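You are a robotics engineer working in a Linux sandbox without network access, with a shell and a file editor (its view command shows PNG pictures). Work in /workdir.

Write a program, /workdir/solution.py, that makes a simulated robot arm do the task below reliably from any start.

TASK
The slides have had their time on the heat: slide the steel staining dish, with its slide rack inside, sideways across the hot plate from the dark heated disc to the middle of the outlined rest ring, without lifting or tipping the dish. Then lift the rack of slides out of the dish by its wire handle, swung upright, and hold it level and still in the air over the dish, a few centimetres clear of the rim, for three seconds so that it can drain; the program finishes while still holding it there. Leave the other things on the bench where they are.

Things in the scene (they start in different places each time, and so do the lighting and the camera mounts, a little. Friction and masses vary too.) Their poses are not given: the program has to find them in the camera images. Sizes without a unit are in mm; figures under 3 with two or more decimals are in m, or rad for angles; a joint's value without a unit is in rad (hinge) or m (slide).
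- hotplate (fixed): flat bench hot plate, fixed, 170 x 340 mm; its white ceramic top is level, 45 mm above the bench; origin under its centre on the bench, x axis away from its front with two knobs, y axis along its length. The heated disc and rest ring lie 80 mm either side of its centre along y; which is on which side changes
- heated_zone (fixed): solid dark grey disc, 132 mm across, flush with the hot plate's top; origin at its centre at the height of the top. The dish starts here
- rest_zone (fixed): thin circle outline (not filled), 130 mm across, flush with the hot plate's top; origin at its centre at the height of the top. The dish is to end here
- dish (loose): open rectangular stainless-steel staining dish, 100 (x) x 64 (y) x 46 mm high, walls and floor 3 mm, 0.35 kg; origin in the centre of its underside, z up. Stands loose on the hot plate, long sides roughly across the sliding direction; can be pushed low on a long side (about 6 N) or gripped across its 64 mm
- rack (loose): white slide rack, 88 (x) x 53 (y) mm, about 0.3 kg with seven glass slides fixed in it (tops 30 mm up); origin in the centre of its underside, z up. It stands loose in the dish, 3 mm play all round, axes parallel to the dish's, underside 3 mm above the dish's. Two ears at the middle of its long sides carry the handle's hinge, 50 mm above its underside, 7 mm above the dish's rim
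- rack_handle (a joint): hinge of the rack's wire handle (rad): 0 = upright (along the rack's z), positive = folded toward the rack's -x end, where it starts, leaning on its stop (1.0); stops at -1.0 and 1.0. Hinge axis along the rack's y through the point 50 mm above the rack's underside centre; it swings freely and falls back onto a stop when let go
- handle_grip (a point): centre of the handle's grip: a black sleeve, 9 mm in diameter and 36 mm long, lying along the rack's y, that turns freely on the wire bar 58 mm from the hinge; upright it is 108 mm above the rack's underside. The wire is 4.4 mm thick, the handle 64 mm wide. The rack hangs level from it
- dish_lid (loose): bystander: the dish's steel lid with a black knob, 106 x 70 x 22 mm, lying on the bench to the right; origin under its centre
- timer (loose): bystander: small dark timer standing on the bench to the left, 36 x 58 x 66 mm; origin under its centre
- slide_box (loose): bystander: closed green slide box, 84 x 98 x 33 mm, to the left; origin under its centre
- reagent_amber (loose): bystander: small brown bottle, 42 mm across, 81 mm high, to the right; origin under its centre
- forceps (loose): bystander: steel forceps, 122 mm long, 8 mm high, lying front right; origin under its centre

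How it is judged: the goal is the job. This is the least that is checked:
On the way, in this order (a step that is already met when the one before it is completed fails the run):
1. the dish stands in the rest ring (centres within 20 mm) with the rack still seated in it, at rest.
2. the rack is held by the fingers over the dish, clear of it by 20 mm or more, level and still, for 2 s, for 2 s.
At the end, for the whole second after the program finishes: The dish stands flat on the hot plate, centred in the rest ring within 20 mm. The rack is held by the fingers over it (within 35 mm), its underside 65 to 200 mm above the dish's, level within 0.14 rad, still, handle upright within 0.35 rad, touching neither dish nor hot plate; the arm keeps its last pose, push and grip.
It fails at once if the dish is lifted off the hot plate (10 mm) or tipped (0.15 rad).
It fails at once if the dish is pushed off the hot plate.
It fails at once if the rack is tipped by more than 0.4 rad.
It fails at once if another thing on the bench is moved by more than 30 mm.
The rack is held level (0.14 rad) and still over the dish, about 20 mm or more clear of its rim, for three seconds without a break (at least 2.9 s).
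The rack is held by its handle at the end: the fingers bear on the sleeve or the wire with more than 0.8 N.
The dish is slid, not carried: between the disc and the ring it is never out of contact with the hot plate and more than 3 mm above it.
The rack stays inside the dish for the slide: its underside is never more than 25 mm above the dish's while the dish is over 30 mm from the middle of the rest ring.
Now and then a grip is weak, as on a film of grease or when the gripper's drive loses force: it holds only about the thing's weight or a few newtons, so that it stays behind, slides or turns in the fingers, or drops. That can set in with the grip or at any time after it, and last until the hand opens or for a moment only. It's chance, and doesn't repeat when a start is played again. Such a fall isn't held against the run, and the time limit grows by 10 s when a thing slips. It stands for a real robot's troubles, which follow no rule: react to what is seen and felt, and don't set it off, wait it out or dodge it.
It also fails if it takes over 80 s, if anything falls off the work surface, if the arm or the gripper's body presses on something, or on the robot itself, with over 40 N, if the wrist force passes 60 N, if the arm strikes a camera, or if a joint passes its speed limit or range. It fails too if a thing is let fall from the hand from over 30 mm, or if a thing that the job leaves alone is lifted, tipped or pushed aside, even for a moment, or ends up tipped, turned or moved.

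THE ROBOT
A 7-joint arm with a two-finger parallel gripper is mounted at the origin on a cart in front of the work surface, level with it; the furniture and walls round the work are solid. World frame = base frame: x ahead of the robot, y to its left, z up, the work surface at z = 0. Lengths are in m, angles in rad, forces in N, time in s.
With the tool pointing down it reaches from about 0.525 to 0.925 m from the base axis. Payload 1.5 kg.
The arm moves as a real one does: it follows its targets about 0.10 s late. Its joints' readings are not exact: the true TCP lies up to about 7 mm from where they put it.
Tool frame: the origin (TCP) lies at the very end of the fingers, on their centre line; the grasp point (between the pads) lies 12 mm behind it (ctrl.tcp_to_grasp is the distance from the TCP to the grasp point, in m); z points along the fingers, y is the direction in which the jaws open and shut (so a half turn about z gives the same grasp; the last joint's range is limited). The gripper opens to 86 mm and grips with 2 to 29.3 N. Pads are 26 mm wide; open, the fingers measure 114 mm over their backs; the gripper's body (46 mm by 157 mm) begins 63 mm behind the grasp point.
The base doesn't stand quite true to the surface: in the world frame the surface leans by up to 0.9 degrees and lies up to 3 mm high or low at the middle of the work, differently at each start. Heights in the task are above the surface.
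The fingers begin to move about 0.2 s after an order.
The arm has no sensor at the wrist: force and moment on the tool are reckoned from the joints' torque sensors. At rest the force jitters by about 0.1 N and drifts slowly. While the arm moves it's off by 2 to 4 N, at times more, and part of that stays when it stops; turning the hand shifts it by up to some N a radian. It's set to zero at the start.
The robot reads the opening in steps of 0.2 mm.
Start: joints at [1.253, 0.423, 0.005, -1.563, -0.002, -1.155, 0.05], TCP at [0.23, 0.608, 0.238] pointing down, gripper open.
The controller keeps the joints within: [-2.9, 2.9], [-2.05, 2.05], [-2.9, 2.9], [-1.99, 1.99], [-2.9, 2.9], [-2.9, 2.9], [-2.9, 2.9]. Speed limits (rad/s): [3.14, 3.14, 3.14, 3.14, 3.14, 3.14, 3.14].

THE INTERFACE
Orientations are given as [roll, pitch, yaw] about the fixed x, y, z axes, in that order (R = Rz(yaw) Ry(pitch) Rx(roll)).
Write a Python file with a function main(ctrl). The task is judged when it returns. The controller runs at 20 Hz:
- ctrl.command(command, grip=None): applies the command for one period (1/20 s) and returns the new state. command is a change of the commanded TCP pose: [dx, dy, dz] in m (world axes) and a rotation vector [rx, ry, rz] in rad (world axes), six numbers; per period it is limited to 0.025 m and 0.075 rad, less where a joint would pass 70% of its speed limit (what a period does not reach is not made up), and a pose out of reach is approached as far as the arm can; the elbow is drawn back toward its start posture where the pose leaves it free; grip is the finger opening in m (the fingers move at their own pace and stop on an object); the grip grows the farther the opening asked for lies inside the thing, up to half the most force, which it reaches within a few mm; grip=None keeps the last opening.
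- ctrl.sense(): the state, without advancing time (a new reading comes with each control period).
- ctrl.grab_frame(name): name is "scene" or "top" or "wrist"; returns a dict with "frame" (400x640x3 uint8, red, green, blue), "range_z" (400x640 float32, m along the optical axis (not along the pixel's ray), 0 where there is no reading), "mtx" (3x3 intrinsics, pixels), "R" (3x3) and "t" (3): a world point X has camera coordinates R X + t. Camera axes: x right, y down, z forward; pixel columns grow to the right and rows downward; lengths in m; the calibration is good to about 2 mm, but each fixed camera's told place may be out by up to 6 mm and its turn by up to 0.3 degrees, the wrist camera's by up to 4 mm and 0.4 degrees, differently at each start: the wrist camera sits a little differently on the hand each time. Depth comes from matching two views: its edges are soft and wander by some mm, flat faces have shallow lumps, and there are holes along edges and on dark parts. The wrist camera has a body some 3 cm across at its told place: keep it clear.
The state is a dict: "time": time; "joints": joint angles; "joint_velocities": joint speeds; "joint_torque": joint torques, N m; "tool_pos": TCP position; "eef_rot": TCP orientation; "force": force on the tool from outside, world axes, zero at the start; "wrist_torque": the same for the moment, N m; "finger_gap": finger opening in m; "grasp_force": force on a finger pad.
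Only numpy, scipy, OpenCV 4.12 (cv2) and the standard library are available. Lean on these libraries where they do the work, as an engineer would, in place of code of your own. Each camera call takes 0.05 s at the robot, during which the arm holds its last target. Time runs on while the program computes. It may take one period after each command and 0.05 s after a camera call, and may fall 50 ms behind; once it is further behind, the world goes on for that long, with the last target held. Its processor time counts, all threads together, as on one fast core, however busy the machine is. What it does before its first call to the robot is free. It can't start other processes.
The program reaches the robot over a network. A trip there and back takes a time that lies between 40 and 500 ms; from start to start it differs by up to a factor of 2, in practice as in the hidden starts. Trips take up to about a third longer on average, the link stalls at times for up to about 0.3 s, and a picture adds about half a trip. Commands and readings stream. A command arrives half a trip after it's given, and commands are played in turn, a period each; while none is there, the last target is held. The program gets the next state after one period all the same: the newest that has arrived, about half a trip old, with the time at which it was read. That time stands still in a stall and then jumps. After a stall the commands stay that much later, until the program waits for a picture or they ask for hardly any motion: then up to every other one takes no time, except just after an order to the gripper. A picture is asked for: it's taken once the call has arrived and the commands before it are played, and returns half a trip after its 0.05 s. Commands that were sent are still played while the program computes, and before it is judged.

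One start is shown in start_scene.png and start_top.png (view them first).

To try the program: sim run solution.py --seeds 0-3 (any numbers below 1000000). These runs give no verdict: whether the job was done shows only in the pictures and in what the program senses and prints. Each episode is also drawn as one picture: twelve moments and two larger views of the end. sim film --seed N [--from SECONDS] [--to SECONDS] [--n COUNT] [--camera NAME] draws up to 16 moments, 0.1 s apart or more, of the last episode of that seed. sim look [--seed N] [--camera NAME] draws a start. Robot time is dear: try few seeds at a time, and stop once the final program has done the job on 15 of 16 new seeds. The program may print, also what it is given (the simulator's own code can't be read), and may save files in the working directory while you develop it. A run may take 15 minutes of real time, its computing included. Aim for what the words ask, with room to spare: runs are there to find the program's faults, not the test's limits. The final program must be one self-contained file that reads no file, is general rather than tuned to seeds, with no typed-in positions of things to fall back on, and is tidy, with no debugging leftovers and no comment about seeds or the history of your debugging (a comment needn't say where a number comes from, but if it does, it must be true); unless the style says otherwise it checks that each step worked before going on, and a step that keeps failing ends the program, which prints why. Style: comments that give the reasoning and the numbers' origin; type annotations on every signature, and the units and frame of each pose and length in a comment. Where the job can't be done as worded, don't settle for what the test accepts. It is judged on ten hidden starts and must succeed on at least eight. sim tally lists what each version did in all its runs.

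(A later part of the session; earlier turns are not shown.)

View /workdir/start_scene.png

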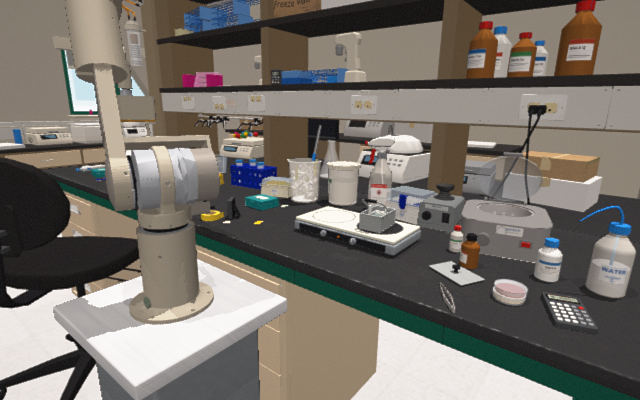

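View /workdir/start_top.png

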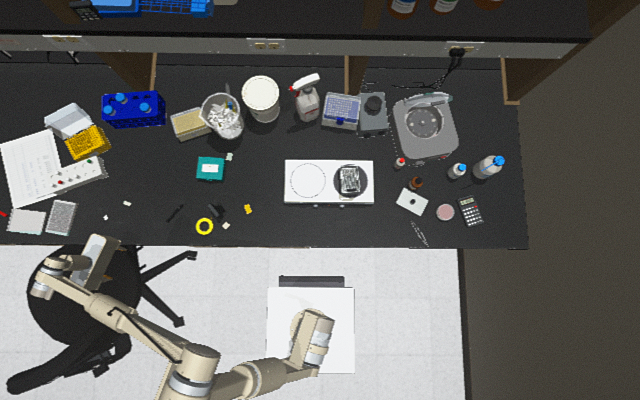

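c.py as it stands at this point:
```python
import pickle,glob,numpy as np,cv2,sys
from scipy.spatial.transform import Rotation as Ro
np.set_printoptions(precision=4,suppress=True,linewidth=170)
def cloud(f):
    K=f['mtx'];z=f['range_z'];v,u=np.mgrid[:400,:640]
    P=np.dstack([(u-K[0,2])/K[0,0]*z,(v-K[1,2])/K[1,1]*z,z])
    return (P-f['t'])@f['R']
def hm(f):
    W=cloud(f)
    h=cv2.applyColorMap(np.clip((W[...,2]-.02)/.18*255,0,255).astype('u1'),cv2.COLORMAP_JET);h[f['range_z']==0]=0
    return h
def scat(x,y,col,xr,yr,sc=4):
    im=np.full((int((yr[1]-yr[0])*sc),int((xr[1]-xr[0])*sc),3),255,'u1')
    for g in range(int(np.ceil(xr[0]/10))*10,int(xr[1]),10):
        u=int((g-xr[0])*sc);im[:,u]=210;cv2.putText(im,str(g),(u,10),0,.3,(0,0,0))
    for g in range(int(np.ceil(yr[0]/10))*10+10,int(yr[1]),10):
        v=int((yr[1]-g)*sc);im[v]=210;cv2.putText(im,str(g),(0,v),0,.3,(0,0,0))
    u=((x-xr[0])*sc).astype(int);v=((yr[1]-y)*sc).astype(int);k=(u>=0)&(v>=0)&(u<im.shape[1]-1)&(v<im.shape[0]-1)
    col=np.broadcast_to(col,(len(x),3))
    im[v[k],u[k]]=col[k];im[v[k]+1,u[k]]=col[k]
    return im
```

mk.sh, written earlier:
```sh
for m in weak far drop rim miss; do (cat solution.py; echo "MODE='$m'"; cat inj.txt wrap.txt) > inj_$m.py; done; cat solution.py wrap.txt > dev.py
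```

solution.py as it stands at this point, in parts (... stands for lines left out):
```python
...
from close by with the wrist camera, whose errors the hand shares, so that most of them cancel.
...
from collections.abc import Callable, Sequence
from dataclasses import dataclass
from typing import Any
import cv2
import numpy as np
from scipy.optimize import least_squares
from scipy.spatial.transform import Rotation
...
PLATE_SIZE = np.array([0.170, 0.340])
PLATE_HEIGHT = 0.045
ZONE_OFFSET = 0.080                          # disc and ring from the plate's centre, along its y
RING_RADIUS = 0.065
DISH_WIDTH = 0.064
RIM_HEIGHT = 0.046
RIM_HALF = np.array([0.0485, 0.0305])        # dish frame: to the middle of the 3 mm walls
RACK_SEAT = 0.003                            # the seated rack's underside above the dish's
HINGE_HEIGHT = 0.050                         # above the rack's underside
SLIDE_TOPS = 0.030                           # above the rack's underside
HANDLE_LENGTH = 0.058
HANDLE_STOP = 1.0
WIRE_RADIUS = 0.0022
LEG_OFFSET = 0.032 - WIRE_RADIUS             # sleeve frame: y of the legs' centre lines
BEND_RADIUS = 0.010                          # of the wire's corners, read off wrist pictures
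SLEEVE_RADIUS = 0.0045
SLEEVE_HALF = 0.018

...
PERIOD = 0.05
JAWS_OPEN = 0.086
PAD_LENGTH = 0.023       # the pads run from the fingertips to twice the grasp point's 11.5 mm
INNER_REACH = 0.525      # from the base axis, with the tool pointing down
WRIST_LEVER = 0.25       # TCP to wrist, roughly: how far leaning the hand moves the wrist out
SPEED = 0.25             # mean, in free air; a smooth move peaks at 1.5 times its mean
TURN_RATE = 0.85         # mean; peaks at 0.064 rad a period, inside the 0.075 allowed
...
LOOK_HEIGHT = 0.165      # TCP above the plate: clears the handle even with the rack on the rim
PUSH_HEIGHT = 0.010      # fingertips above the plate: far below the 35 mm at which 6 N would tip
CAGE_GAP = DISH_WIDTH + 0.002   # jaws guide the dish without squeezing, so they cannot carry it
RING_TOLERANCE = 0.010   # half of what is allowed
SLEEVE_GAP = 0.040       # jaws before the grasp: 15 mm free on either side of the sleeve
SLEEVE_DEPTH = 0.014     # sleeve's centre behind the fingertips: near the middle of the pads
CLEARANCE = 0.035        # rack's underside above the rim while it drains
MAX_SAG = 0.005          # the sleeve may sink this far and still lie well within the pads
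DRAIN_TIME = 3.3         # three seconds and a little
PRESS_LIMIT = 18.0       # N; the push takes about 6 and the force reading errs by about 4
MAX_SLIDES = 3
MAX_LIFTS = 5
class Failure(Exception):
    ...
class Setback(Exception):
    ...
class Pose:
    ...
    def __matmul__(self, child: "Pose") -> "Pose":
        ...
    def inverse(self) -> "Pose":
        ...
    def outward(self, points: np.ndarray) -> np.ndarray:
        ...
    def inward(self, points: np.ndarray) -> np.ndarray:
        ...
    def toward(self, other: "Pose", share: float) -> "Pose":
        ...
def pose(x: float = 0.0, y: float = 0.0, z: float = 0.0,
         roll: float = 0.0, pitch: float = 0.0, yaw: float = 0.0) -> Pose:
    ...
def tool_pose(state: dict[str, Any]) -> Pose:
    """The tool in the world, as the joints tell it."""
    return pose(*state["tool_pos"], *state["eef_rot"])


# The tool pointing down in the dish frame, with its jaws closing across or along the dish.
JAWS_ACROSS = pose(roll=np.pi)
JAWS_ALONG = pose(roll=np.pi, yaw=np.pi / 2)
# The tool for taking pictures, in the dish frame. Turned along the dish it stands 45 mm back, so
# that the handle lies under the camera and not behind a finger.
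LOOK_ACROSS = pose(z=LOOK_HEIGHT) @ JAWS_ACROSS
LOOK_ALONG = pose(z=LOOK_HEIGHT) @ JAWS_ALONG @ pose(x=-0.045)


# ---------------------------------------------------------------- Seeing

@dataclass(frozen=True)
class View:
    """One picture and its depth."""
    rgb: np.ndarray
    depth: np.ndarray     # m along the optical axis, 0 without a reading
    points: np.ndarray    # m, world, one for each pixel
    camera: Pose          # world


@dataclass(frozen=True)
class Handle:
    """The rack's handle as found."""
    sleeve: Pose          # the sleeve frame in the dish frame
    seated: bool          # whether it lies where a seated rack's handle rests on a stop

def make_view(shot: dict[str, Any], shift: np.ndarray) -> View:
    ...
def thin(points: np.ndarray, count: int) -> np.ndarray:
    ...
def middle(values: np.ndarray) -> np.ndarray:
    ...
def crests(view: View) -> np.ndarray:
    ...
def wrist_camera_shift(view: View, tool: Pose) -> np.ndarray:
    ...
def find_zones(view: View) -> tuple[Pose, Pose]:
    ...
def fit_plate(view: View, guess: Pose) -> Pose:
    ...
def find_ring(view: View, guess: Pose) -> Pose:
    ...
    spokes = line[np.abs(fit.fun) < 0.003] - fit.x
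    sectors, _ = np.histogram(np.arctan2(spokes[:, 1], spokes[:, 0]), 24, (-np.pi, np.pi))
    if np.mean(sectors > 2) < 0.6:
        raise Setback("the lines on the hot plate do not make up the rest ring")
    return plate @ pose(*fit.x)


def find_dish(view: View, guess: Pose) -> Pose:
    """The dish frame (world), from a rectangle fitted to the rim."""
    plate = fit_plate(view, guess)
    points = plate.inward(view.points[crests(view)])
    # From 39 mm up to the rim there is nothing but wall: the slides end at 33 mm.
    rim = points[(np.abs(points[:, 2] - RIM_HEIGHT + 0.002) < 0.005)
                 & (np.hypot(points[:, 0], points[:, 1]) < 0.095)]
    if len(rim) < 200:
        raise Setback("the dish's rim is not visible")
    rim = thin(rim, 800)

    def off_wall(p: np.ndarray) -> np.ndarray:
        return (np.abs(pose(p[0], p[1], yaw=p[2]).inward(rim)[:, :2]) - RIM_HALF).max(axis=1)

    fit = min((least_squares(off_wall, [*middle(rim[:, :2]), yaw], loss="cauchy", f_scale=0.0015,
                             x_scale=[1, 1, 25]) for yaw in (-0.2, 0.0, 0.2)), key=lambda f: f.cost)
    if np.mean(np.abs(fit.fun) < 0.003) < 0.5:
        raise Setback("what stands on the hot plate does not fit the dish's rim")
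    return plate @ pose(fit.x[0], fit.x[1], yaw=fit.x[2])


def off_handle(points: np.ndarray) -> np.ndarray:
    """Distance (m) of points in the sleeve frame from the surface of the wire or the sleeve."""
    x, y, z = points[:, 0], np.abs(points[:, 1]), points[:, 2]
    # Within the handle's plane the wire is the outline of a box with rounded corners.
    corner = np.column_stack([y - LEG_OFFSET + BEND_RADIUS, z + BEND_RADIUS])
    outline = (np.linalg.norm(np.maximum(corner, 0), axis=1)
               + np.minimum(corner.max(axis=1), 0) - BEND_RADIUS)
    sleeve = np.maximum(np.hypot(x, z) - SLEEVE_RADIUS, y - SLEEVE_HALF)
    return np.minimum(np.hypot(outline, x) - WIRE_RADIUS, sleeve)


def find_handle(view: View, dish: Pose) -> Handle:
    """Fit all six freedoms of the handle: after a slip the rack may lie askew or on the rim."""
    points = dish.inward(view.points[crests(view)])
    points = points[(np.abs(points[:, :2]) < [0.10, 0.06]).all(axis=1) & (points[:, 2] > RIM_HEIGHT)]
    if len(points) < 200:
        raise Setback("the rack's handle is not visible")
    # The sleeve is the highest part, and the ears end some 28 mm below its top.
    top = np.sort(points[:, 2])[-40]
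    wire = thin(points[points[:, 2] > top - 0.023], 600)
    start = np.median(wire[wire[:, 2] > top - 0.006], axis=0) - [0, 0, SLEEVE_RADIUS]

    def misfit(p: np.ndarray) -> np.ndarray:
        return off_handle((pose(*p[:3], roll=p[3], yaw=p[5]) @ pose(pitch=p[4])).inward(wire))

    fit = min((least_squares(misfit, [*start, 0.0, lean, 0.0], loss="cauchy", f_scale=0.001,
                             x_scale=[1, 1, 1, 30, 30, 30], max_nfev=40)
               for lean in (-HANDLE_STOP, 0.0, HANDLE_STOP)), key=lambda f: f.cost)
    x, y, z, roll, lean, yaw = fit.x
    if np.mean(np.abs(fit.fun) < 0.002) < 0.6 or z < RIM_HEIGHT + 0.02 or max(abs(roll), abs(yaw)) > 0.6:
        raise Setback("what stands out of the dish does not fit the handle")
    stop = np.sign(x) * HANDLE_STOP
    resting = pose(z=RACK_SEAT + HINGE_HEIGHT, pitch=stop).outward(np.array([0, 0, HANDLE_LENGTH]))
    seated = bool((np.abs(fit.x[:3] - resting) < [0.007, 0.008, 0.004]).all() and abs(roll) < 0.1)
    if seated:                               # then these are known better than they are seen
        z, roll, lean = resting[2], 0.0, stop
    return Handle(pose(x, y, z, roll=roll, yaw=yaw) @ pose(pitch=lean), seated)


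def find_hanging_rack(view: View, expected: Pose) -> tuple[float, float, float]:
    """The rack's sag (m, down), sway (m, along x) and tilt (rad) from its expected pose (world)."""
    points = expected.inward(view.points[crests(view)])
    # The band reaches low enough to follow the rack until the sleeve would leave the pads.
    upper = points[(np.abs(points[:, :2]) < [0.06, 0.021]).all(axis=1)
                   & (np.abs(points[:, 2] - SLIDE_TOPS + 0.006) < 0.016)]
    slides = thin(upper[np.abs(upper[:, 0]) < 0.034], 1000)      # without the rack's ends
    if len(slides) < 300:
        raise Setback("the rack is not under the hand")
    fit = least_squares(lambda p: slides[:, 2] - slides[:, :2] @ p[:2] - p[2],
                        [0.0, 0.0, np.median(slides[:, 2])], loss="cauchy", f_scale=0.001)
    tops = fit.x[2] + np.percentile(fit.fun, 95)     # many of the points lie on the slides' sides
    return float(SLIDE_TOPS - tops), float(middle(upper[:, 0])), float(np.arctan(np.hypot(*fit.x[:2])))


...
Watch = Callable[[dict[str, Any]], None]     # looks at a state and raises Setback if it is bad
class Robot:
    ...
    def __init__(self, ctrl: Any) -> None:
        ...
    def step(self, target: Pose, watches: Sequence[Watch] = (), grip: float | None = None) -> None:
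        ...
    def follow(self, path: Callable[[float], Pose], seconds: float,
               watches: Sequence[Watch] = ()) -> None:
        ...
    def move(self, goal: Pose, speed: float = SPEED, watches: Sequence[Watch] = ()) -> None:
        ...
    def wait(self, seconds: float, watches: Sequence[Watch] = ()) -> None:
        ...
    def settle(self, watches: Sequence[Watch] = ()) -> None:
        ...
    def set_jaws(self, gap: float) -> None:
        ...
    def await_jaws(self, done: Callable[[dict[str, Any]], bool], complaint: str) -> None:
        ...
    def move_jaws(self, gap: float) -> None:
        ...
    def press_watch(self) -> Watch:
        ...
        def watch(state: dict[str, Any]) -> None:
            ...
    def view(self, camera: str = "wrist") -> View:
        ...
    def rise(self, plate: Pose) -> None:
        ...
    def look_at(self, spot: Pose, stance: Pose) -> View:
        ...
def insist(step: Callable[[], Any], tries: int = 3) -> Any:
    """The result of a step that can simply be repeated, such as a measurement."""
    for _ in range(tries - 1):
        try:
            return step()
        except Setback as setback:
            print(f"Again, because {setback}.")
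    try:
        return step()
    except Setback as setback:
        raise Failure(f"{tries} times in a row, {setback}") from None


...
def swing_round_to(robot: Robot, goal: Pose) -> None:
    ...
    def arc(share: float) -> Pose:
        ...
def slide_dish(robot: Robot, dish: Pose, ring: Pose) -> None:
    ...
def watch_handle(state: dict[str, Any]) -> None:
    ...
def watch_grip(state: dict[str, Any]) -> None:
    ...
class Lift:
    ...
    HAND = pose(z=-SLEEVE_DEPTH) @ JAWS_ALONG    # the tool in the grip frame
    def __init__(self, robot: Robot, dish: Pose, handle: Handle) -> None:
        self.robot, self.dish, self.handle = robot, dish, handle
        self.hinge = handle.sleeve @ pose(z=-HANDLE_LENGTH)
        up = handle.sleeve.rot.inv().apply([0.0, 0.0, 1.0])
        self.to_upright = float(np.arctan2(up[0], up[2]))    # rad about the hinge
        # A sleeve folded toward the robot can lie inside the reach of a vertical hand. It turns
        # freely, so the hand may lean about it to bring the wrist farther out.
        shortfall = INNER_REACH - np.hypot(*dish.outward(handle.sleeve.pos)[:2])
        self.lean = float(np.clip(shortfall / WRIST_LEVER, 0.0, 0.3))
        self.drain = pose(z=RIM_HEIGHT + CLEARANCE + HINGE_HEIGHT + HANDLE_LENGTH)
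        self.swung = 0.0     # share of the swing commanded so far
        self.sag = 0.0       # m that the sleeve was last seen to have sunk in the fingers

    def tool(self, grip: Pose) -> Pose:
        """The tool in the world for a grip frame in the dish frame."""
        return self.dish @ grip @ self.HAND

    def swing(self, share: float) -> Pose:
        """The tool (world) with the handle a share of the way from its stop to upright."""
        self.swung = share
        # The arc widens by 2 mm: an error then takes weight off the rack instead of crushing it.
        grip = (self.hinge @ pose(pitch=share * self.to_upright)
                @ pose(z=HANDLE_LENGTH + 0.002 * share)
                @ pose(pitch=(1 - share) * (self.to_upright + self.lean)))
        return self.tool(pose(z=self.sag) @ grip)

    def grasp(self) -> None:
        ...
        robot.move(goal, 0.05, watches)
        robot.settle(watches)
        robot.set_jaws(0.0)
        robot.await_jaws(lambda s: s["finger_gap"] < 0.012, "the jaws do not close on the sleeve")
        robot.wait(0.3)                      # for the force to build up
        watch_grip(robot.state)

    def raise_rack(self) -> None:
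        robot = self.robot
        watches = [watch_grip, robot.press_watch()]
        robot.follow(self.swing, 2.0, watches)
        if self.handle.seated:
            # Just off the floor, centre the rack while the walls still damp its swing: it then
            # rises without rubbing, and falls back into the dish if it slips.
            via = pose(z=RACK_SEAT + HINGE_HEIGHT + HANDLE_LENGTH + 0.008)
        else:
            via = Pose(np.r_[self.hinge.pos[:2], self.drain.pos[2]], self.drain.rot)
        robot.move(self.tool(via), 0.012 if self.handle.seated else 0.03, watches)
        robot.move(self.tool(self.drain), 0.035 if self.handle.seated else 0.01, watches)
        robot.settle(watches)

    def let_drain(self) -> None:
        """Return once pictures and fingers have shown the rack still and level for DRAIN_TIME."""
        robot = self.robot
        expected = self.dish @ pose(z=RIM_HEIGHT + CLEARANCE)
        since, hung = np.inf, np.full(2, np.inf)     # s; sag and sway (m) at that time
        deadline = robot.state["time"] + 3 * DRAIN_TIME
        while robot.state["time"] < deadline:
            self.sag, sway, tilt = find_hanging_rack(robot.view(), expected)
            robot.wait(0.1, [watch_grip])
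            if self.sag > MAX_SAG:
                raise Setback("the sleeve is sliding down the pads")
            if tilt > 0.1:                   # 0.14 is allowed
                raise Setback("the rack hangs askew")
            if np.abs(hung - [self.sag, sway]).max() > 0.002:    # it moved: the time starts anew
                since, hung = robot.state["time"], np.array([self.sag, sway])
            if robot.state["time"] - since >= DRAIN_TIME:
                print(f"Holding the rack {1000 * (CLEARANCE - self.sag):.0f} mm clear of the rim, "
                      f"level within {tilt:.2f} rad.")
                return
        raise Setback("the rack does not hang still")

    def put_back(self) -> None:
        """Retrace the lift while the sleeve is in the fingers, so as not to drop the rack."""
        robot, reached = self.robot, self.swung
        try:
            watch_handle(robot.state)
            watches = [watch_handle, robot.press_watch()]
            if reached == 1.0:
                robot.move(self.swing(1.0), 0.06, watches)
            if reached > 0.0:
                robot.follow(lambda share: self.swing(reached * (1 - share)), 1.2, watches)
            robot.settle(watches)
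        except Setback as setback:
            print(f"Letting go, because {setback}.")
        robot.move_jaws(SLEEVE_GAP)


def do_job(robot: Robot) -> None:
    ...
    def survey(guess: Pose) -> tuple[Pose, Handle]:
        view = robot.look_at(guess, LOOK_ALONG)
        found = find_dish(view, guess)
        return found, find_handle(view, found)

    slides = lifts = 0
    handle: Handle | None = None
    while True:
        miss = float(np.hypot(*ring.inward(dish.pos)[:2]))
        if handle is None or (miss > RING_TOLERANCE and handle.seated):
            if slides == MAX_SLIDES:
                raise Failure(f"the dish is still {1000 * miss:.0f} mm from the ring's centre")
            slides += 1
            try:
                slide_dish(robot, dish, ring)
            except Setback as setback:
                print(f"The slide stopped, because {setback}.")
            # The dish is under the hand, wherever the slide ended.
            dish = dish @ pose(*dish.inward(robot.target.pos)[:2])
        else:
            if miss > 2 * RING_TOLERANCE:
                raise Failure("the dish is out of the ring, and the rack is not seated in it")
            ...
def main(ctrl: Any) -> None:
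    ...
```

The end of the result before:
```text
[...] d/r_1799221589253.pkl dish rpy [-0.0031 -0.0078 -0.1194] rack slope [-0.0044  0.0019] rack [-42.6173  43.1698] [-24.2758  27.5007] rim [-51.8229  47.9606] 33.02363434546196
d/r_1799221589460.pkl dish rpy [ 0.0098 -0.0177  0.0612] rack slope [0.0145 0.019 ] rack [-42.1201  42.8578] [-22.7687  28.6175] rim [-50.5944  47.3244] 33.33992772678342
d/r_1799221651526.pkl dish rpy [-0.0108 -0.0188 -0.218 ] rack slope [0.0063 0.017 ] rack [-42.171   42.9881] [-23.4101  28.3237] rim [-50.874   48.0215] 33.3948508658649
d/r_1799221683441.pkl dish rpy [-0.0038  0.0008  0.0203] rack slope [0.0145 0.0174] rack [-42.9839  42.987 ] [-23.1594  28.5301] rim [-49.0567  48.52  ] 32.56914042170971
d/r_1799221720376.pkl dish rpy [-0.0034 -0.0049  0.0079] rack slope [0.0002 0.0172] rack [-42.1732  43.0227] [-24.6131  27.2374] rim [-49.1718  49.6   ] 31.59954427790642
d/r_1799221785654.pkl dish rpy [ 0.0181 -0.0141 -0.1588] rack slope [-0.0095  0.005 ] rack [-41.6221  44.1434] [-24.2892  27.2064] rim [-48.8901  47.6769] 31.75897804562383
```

```bash
cd /workdir; cat > v6.py <<'E'
from c import *
import solution as S
from scipy.optimize import least_squares
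ims=[]
for p in sorted(glob.glob('d/r_*')):
    log,fr,res=pickle.load(open(p,'rb'))
    sh=S.wrist_camera_shift(S.make_view(fr[0][1],np.zeros(3)),S.tool_pose(fr[0][2]))
    n,k,a=[r for r in res if r[0]=='find_handle'][0]
    dish=S.Pose(a[0][0],Ro.from_quat(a[0][1]));v=S.make_view(fr[k][1],sh)
    P=dish.inward(v.points[S.crests(v)]);P=P[(abs(P[:,:2])<[.1,.06]).all(1)]
    wire=P[P[:,2]>.0655]
    f6=least_squares(lambda p:S.off_handle((S.pose(*p[:3],roll=p[3],yaw=p[5])@S.pose(pitch=p[4])).inward(wire)),[-.049,0,.084,0,-1,0],loss='cauchy',f_scale=.001,x_scale=[1,1,1,30,30,30])
    f=least_squares(lambda p:S.off_handle((S.pose(p[0],p[1],.0843,yaw=p[2])@S.pose(pitch=-1)).inward(wire)),[-.049,0,0],loss='cauchy',f_scale=.001,x_scale=[1,1,30])
    r=P[(abs(P[:,2]-.034)<.003)&(abs(P[:,:2])<[.047,.029]).all(1)]
    print(p,f6.x*1e3,f.x*1e3)
    if len(ims)<6:
        q=P[P[:,2]>.028]
        ims.append(np.hstack([scat(q[:,0]*1e3,q[:,1]*1e3,cv2.applyColorMap(np.clip((q[:,2]-.028)/.06*255,0,255).astype('u1')[:,None],2)[:,0],(-60,55),(-40,40),5),scat(wire[:,1]*1e3,wire[:,2]*1e3,[0,0,0],(-35,35),(30,110),5)]))
cv2.imwrite('v.png',np.vstack([np.hstack(ims[i:i+2]) for i in(0,2,4)]))
E
python3 v6.py
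```

View /workdir/v.png

```text
d/r_1799221477830.pkl [ -48.7052   -0.6065   84.0448   -1.6264 -986.7156   -5.4884] [-49.1342  -0.7811   0.1437]
d/r_1799221562940.pkl [ -49.2969   -0.8029   84.0097   -7.0426 -993.38    -11.1777] [-49.6469  -1.4364   2.524 ]
d/r_1799221564922.pkl [ -49.1256   -0.5235   84.342    -7.2552 -988.4838    3.1898] [-49.2409  -0.9756  12.7491]
d/r_1799221565262.pkl [ -49.1909   -0.3932   84.6717   -2.3951 -991.5473   -7.8167] [-49.0144  -0.4769  -6.7325]
d/r_1799221566645.pkl [ -48.9986   -1.5978   84.1798   13.136  -993.1141   22.9289] [-49.063   -1.3922   8.6704]
d/r_1799221589253.pkl [  -48.9869    -1.0199    84.2315     3.1205 -1003.2836     3.3282] [-49.019   -0.9101  -0.4249]
d/r_1799221589460.pkl [ -48.951    -0.1894   83.7829    5.2396 -995.6537    0.8455] [-49.5122   0.0835  -6.5977]
d/r_1799221651526.pkl [ -48.6251   -0.709    83.6198  -11.3888 -999.5036  -18.2492] [-49.2562  -1.545   -0.5353]
d/r_1799221683441.pkl [ -48.9788   -0.5332   83.9475   -6.5709 -999.3073  -12.5213] [-49.3597  -0.9604  -0.8165]
d/r_1799221720376.pkl [ -48.731    -0.3179   83.9394   -0.8779 -989.9267   -5.6266] [-49.1428   0.268   -7.2702]
d/r_1799221748431.pkl [  -48.8943    -1.8552    84.1886     0.8768 -1032.4006    13.1699] [-48.9573  -1.2695   6.4078]
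d/r_1799221785654.pkl [  -48.6345    -1.8234    83.9971    -3.4518 -1009.8148     8.9444] [-48.8635  -1.9434  16.5194]
```

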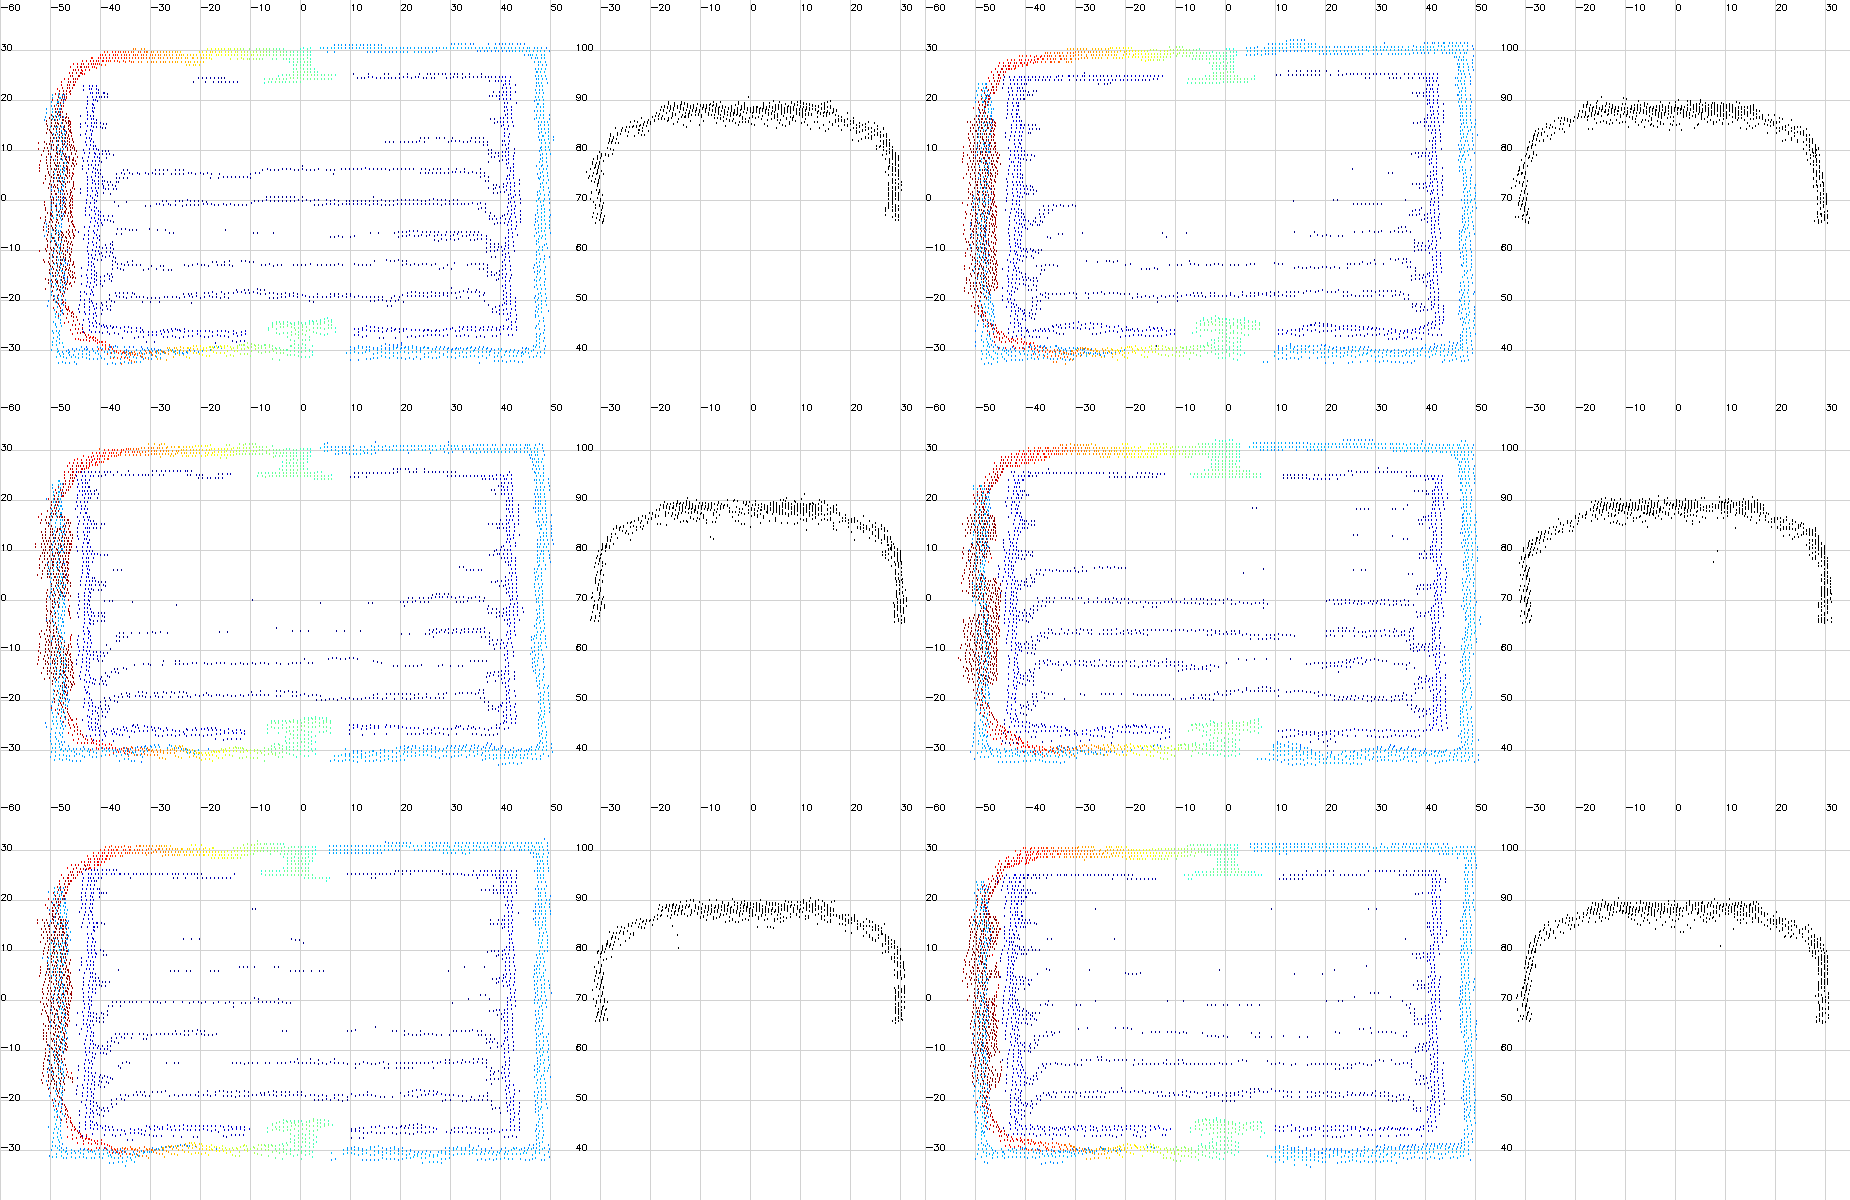

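```bash
cd /workdir; python3 - <<'E'
s=open('solution.py').read()
def rep(a,b):
    global s
    assert s.count(a)==1,a
    s=s.replace(a,b)
def cut(a,b,n):
    global s
    i=s.index(a);j=s.index(b,i);s=s[:i]+n+s[j:]
rep('''HANDLE_LENGTH = 0.058
''','''RAIL_HEIGHT = 0.031                          # the rail round the rack's top: height and half sizes
RAIL_HALF = np.array([0.042, 0.0255])        # to its middle, read off wrist pictures
HANDLE_LENGTH = 0.058
''')
rep('''    seated: bool          # whether it lies where a seated rack's handle rests on a stop
''','''    seated: bool          # whether the rack stands on the dish's floor

    def folded(self) -> bool:
        """Whether it lies on a stop of a seated rack, out of the way of a hand round the dish."""
        return self.seated and abs(self.sleeve.rot.as_euler("xyz")[1]) > HANDLE_STOP - 0.15
''')
cut('def find_dish','def off_handle','''def fit_rectangle(points: np.ndarray, half: np.ndarray) -> Pose | None:
    """The frame of a level rectangle with these half sizes (m) that the points lie on, if any."""
    if len(points) < 200:
        return None
    points = thin(points, 800)

    def misfit(p: np.ndarray) -> np.ndarray:
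        return (np.abs(pose(p[0], p[1], yaw=p[2]).inward(points)[:, :2]) - half).max(axis=1)

    fit = min((least_squares(misfit, [*middle(points[:, :2]), yaw], loss="cauchy", f_scale=0.0015,
                             x_scale=[1, 1, 25]) for yaw in (-0.2, 0.0, 0.2)), key=lambda f: f.cost)
    return pose(*fit.x[:2], yaw=fit.x[2]) if np.mean(np.abs(fit.fun) < 0.003) > 0.5 else None


def find_dish(view: View, guess: Pose) -> Pose:
    """The dish frame (world), from its rim."""
    plate = fit_plate(view, guess)
    points = plate.inward(view.points[crests(view)])
    # From 40 mm up to the rim there is little but wall: the seated rack ends at about 35 mm.
    rim = fit_rectangle(points[(np.abs(points[:, 2] - RIM_HEIGHT + 0.0015) < 0.0045)
                               & (np.hypot(points[:, 0], points[:, 1]) < 0.095)], RIM_HALF)
    if rim is None:
        raise Setback("the dish's rim is not to be seen")
    return plate @ rim


def find_seated_rack(points: np.ndarray) -> Pose | None:
    """The rack's underside in the dish frame, from points in that frame; None if not seated."""
    sideways = np.abs(points[:, :2])
    rail = fit_rectangle(points[(np.abs(points[:, 2] - RACK_SEAT - RAIL_HEIGHT) < 0.003)
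                                & (sideways < RIM_HALF - 0.0015).all(axis=1)      # not the walls
                                & (sideways > RAIL_HALF - 0.004).any(axis=1)],    # nor the slides
                         RAIL_HALF)
    return None if rail is None else rail @ pose(z=RACK_SEAT)


''')
cut('def find_handle','def find_hanging_rack','''def find_handle(view: View, dish: Pose) -> Handle:
    """Fit all six freedoms of the handle: after a slip it may stand up, or the rack lie askew."""
    points = dish.inward(view.points[crests(view)])
    points = points[(np.abs(points[:, :2]) < [0.10, 0.06]).all(axis=1)]
    if np.count_nonzero(points[:, 2] > RIM_HEIGHT + 0.02) < 100:
        raise Setback("the rack's handle is not to be seen")
    # The sleeve is the highest part, and the ears end at least 28 mm below its top.
    top = np.sort(points[:, 2])[-40]
    wire = thin(points[points[:, 2] > top - 0.023], 600)
    start = np.median(wire[wire[:, 2] > top - 0.006], axis=0) - [0, 0, SLEEVE_RADIUS]

    def sleeve_frame(p: np.ndarray) -> Pose:
        return pose(*p[:3], roll=p[3], yaw=p[5]) @ pose(pitch=p[4])

    fit = min((least_squares(lambda p: off_handle(sleeve_frame(p).inward(wire)),
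                             [*start, 0.0, lean, 0.0], loss="cauchy", f_scale=0.001,
                             x_scale=[1, 1, 1, 30, 30, 30], max_nfev=40)
               for lean in (-HANDLE_STOP, 0.0, HANDLE_STOP)), key=lambda f: f.cost)
    if (np.mean(np.abs(fit.fun) < 0.002) < 0.6 or fit.x[2] < RIM_HEIGHT + 0.02
            or np.abs(fit.x[[3, 5]]).max() > 0.6):
        raise Setback("what stands out of the dish does not fit a handle that could be gripped")
    rack = find_seated_rack(points)
    if rack is not None:
        # The long rail fixes the hinge better than the short wire does; the wire gives the angle.
        hinge = rack @ pose(z=HINGE_HEIGHT)
        x, y, z = hinge.inward(fit.x[:3])
        if abs(np.hypot(x, z) - HANDLE_LENGTH) < 0.004 and abs(y) < 0.006:
            return Handle(hinge @ pose(pitch=np.arctan2(x, z)) @ pose(z=HANDLE_LENGTH), True)
    return Handle(sleeve_frame(fit.x), False)


''')
cut('        self.drain = ','    def tool(','''        self.raised = False  # whether the rack may be off its seat
        self.sag = 0.0       # m that the sleeve was last seen to have sunk in the fingers

''')
cut('    def swing(','    def grasp','''    def hanging(self, height: float) -> Pose:
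        """The tool (world) with the rack centred and its underside at a height (m, dish frame)."""
        return self.tool(pose(z=height + HINGE_HEIGHT + HANDLE_LENGTH))

    def swing(self, share: float) -> Pose:
        """The tool (world) with the handle a share of the way from where it lay to upright."""
        return self.tool(self.hinge @ pose(pitch=share * self.to_upright) @ pose(z=HANDLE_LENGTH)
                         @ pose(pitch=(1 - share) * (self.to_upright + self.lean)))

''')
cut('    def raise_rack','    def let_drain','''    def raise_rack(self) -> None:
        """Swing the handle upright and lift.

        The rack rises centred on the dish: it then does not rub, and if it slips it falls back
        into the dish instead of toppling on the rim.
        """
        robot = self.robot
        watches = [watch_grip, robot.press_watch()]
        robot.follow(self.swing, 0.5 + 1.7 * abs(self.to_upright), watches)
        if self.handle.seated:
            # The swing can drag the dish by about as much as the rack's 3 mm of play.
            robot.settle(watches)
            self.dish = find_dish(robot.view(), self.dish)
            robot.step(robot.target, watches)
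            self.raised = True
            robot.move(self.hanging(RACK_SEAT + 0.008), 0.012, watches)
            robot.move(self.hanging(DRAIN_HEIGHT), 0.035, watches)
        else:
            self.raised = True
            free = np.r_[self.hinge.pos[:2], DRAIN_HEIGHT + HINGE_HEIGHT + HANDLE_LENGTH]
            robot.move(self.tool(pose(*free)), 0.03, watches)
            robot.move(self.hanging(DRAIN_HEIGHT), 0.01, watches)
        robot.settle(watches)

''')
rep('pose(z=RIM_HEIGHT + CLEARANCE)','pose(z=DRAIN_HEIGHT)')
rep('''MAX_SAG =''','''DRAIN_HEIGHT = RIM_HEIGHT + CLEARANCE
MAX_SAG =''')
cut('    def put_back','        except Setback as setback:\n            print(f"Letting','''    def put_back(self) -> None:
        """Let go, but first lower the rack into the dish if it still hangs from the fingers."""
        robot = self.robot
        try:
            if self.raised:
                watch_handle(robot.state)
                watches = [watch_handle, robot.press_watch()]
                robot.move(self.hanging(RACK_SEAT + self.sag), 0.035, watches)
                robot.settle(watches)
''')
rep('miss > RING_TOLERANCE and handle.seated','miss > RING_TOLERANCE and handle.folded()')
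rep("and the rack is not seated in it","and the handle is in the way of a slide")
open('solution.py','w').write(s)
E
sed -i "s/r.follow(lambda s:self.swing(1.15\*s),2.0)/r.follow(lambda s:self.swing(1.6*s),3.0)/; s/r.move(pose(z=.02)@r.target,.04);r.set_jaws(0);r.wait(2,\[watch_handle\])/raise Setback('injected far')/; s/pose(.004,.006,-.015)/pose(.0045,0,-.025)/" inj.txt; sh mk.sh
cat > t2.py <<'E'
from c import *
import solution as S
for p in sorted(glob.glob('d/r_*')):
    log,fr,res=pickle.load(open(p,'rb'))
    sh=S.wrist_camera_shift(S.make_view(fr[0][1],np.zeros(3)),S.tool_pose(fr[0][2]))
    for n,k,a in [r for r in res if r[0]=='find_handle']:
        v=S.make_view(fr[k][1],sh);d=S.find_dish(v,S.Pose(a[0][0],Ro.from_quat(a[0][1])));h=S.find_handle(v,d)
        print(p,h.sleeve.pos*1e3,h.sleeve.rot.as_euler('xyz'),h.seated,h.folded())
E
python3 t2.py; rm d/r_*;  i=20; for m in weak far drop rim; do echo == $m; sim run inj_$m.py --seeds $i | awk '/find_hanging/{n++; if(n%6)next} {print}'; i=$((i+1)); done; python3 v5.py
```

```text
d/r_1799221477830.pkl [-48.8787  -0.9206  84.0685] [-0.     -1.0055  0.0022] True True
d/r_1799221562940.pkl [-49.0688  -0.7505  83.8655] [ 0.     -1.0096  0.0033] True True
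d/r_1799221564922.pkl [-49.1652  -0.8969  84.3584] [ 0.     -0.9996  0.0092] True True
d/r_1799221565262.pkl [-48.7261  -0.3692  84.3677] [ 0.     -0.9994 -0.0032] True True
d/r_1799221566645.pkl [-49.0072  -0.3537  84.1766] [ 0.     -1.0033  0.0025] True True
d/r_1799221589253.pkl [-49.0367  -0.5163  84.1927] [ 0.     -1.003   0.0036] True True
d/r_1799221589460.pkl [-49.0509  -0.7211  83.8249] [ 0.     -1.0105  0.0011] True True
d/r_1799221651526.pkl [-49.201   -1.0616  83.985 ] [ 0.     -1.0072  0.0137] True True
d/r_1799221651526.pkl [-46.2685  -1.055   84.1255] [ 0.     -1.0043  0.0095] True True
d/r_1799221683441.pkl [-49.1862  -0.8901  84.0793] [ 0.     -1.0053  0.0085] True True
d/r_1799221683441.pkl [ 10.0475  -1.6213 110.4376] [ 0.      0.1394 -0.0055] True False
d/r_1799221720376.pkl [-48.974  -0.89   84.079] [-0.     -1.0053  0.0054] True True
d/r_1799221720376.pkl [ -3.0487  -2.445  110.9983] [-0.     -0.0077  0.0043] True False
d/r_1799221748431.pkl [-48.84    -0.7645  84.1195] [ 0.     -1.0045  0.003 ] True True
d/r_1799221785654.pkl [-49.1015  -1.1952  84.2178] [ 0.     -1.0025  0.0022] True True
d/r_1799221785654.pkl [-49.0763  -1.1131  83.9882] [ 0.     -1.0071  0.001 ] True True
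== weak
seed 20: ran (40.95 s, 0.34 s of it while the program computed)
  peaks (forces smoothed over 0.04 s; joint_speed as a share of its limit): {'wrist_N': 3.03, 'joint_speed': 0.41}
  printed:
      0.1 wrist_camera_shift [-0.0004  0.001   0.0023]
      4.4 find_ring [566.043, -117.836, 51.791, -0.006, -0.016, -0.073]
      5.6 find_dish [568.379, 40.222, 50.566, -0.0, -0.016, -0.192]
      16.4 find_dish [564.621, -118.626, 51.723, -0.012, -0.018, -0.201]
      16.6 find_handle ([-49.192, -1.058, 83.984, 0.0, -1.007, 0.014], True)
    The dish stands 1.6 mm from the ring's centre; lifting the rack.
      21.8 find_dish [564.361, -117.366, 51.36, -0.011, -0.018, -0.184]
    The lift stopped, because injected weak.
      29.2 find_dish [564.179, -118.698, 51.748, -0.013, -0.017, -0.19]
      29.4 find_handle ([0.135, 2.088, 110.998, 0.0, 0.008, 0.01], True)
    The dish stands 2.1 mm from the ring's centre; lifting the rack.
      32.8 find_dish [564.566, -117.1, 51.31, -0.009, -0.017, -0.191]
      37.3 find_hanging_rack [ 0.0013 -0.0001  0.0134]
      38.9 find_hanging_rack [ 0.0013 -0.0001  0.0144]
    Holding the rack 34 mm clear of the rim, level within 0.01 rad.
    d/r_1799221966397.pkl
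seed 20 drawn, picture: /workdir/pics/film_19_20.png
1 run
== far
seed 21: ran (38.1 s, 0.28 s of it while the program computed)
  peaks (forces smoothed over 0.04 s; joint_speed as a share of its limit): {'wrist_N': 3.63, 'joint_speed': 0.4}
  printed:
      0.1 wrist_camera_shift [-0.0002  0.0023  0.0016]
      3.4 find_ring [542.743, 141.513, 48.194, -0.006, 0.003, 0.062]
      4.6 find_dish [546.628, -28.403, 49.457, -0.01, 0.002, 0.02]
      15.9 find_dish [543.24, 141.613, 48.391, -0.004, 0.001, 0.026]
      16.1 find_handle ([-49.196, -0.88, 84.095, 0.0, -1.005, 0.008], True)
    The dish stands 0.5 mm from the ring's centre; lifting the rack.
    The lift stopped, because injected far.
      24.6 find_dish [543.09, 141.827, 48.384, -0.004, -0.0, 0.031]
      24.7 find_handle ([51.631, 0.537, 83.996, 0.0, 1.007, -0.002], True)
    The dish stands 0.5 mm from the ring's centre; lifting the rack.
      30.0 find_dish [543.239, 142.744, 47.912, -0.003, 0.0, 0.035]
      34.6 find_hanging_rack [0.0013 0.0007 0.0223]
      36.3 find_hanging_rack [0.0013 0.0007 0.0255]
    Holding the rack 34 mm clear of the rim, level within 0.02 rad.
    d/r_1799221997235.pkl
seed 21 drawn, picture: /workdir/pics/film_20_21.png
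1 run
== drop
seed 22: ran (38.86 s, 0.27 s of it while the program computed)
  peaks (forces smoothed over 0.04 s; joint_speed as a share of its limit): {'wrist_N': 3.56, 'joint_speed': 0.4}
  printed:
      0.1 wrist_camera_shift [-0.0005  0.0006 -0.0012]
      4.3 find_ring [565.958, -146.148, 47.358, -0.005, -0.008, -0.183]
      5.9 find_dish [594.261, 10.644, 46.841, -0.003, -0.007, 0.017]
      16.7 find_dish [567.588, -146.267, 47.507, -0.005, -0.005, 0.017]
      16.9 find_handle ([-48.956, -0.921, 84.095, 0.0, -1.005, 0.006], True)
    The dish stands 1.6 mm from the ring's centre; lifting the rack.
      22.2 find_dish [567.605, -145.551, 47.051, -0.002, -0.005, 0.017]
    The lift stopped, because the handle is not in the fingers.
    Letting go, because the handle is not in the fingers.
      27.6 find_dish [563.48, -145.977, 47.463, -0.004, -0.005, 0.009]
      27.7 find_handle ([-5.2, -2.197, 110.928, 0.0, -0.05, -0.001], True)
    The dish stands 2.5 mm from the ring's centre; lifting the rack.
      31.0 find_dish [563.207, -145.415, 47.139, -0.003, -0.005, 0.01]
      35.1 find_hanging_rack [0.0012 0.0007 0.0173]
      36.5 find_hanging_rack [0.0013 0.0007 0.008 ]
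    Holding the rack 34 mm clear of the rim, level within 0.02 rad.
    d/r_1799222030176.pkl
seed 22 drawn, picture: /workdir/pics/film_21_22.png
1 run
== rim
seed 23: ran (40.73 s, 0.28 s of it while the program computed)
  peaks (forces smoothed over 0.04 s; joint_speed as a share of its limit): {'wrist_N': 3.13, 'joint_speed': 0.41}
  printed:
      0.1 wrist_camera_shift [-0.0006 -0.0004  0.0028]
      3.8 find_ring [548.554, 3.668, 50.91, -0.013, -0.01, 0.192]
      5.0 find_dish [572.432, -163.695, 52.767, -0.016, -0.009, 0.225]
      16.5 find_dish [550.724, 3.244, 50.918, -0.015, -0.016, 0.22]
      16.6 find_handle ([-48.822, -0.793, 84.14, 0.0, -1.004, 0.003], True)
    The dish stands 2.2 mm from the ring's centre; lifting the rack.
      21.8 find_dish [549.827, 4.18, 50.951, -0.015, -0.016, 0.221]
    The lift stopped, because the handle is not in the fingers.
    Letting go, because the handle is not in the fingers.
      29.5 find_dish [550.423, 3.08, 50.861, -0.015, -0.016, 0.221]
      29.7 find_handle ([3.046, 0.567, 110.998, 0.0, 0.009, 0.002], True)
    The dish stands 2.0 mm from the ring's centre; lifting the rack.
      32.9 find_dish [549.629, 3.96, 50.971, -0.015, -0.015, 0.221]
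      37.0 find_hanging_rack [0.0006 0.0002 0.0179]
      38.4 find_hanging_rack [0.0006 0.0002 0.0155]
    Holding the rack 34 mm clear of the rim, level within 0.01 rad.
    d/r_1799222064554.pkl
seed 23 drawn, picture: /workdir/pics/film_22_23.png
1 run
d/r_1799221966397.pkl dish rpy [-0.0093 -0.0175 -0.1909] rack slope [0.0132 0.0098] rack [-42.5257  42.3721] [-24.6594  26.6529] rim [-49.5001  48.5885] 31.02338121833828
d/r_1799221997235.pkl dish rpy [-0.0026  0.0002  0.0349] rack slope [0.0113 0.0171] rack [-42.2456  43.497 ] [-25.7421  26.2537] rim [-48.1717  49.5111] 31.82013113697628
d/r_1799222030176.pkl dish rpy [-0.0027 -0.0053  0.0098] rack slope [-0.0024  0.0179] rack [-41.9938  43.5991] [-26.0541  25.8429] rim [-49.2066  49.7787] 31.409455473125547
d/r_1799222064554.pkl dish rpy [-0.0146 -0.0153  0.2213] rack slope [0.001  0.0122] rack [-42.8504  42.8109] [-24.8996  26.2261] rim [-49.0862  49.802 ] 31.224811980378007
```

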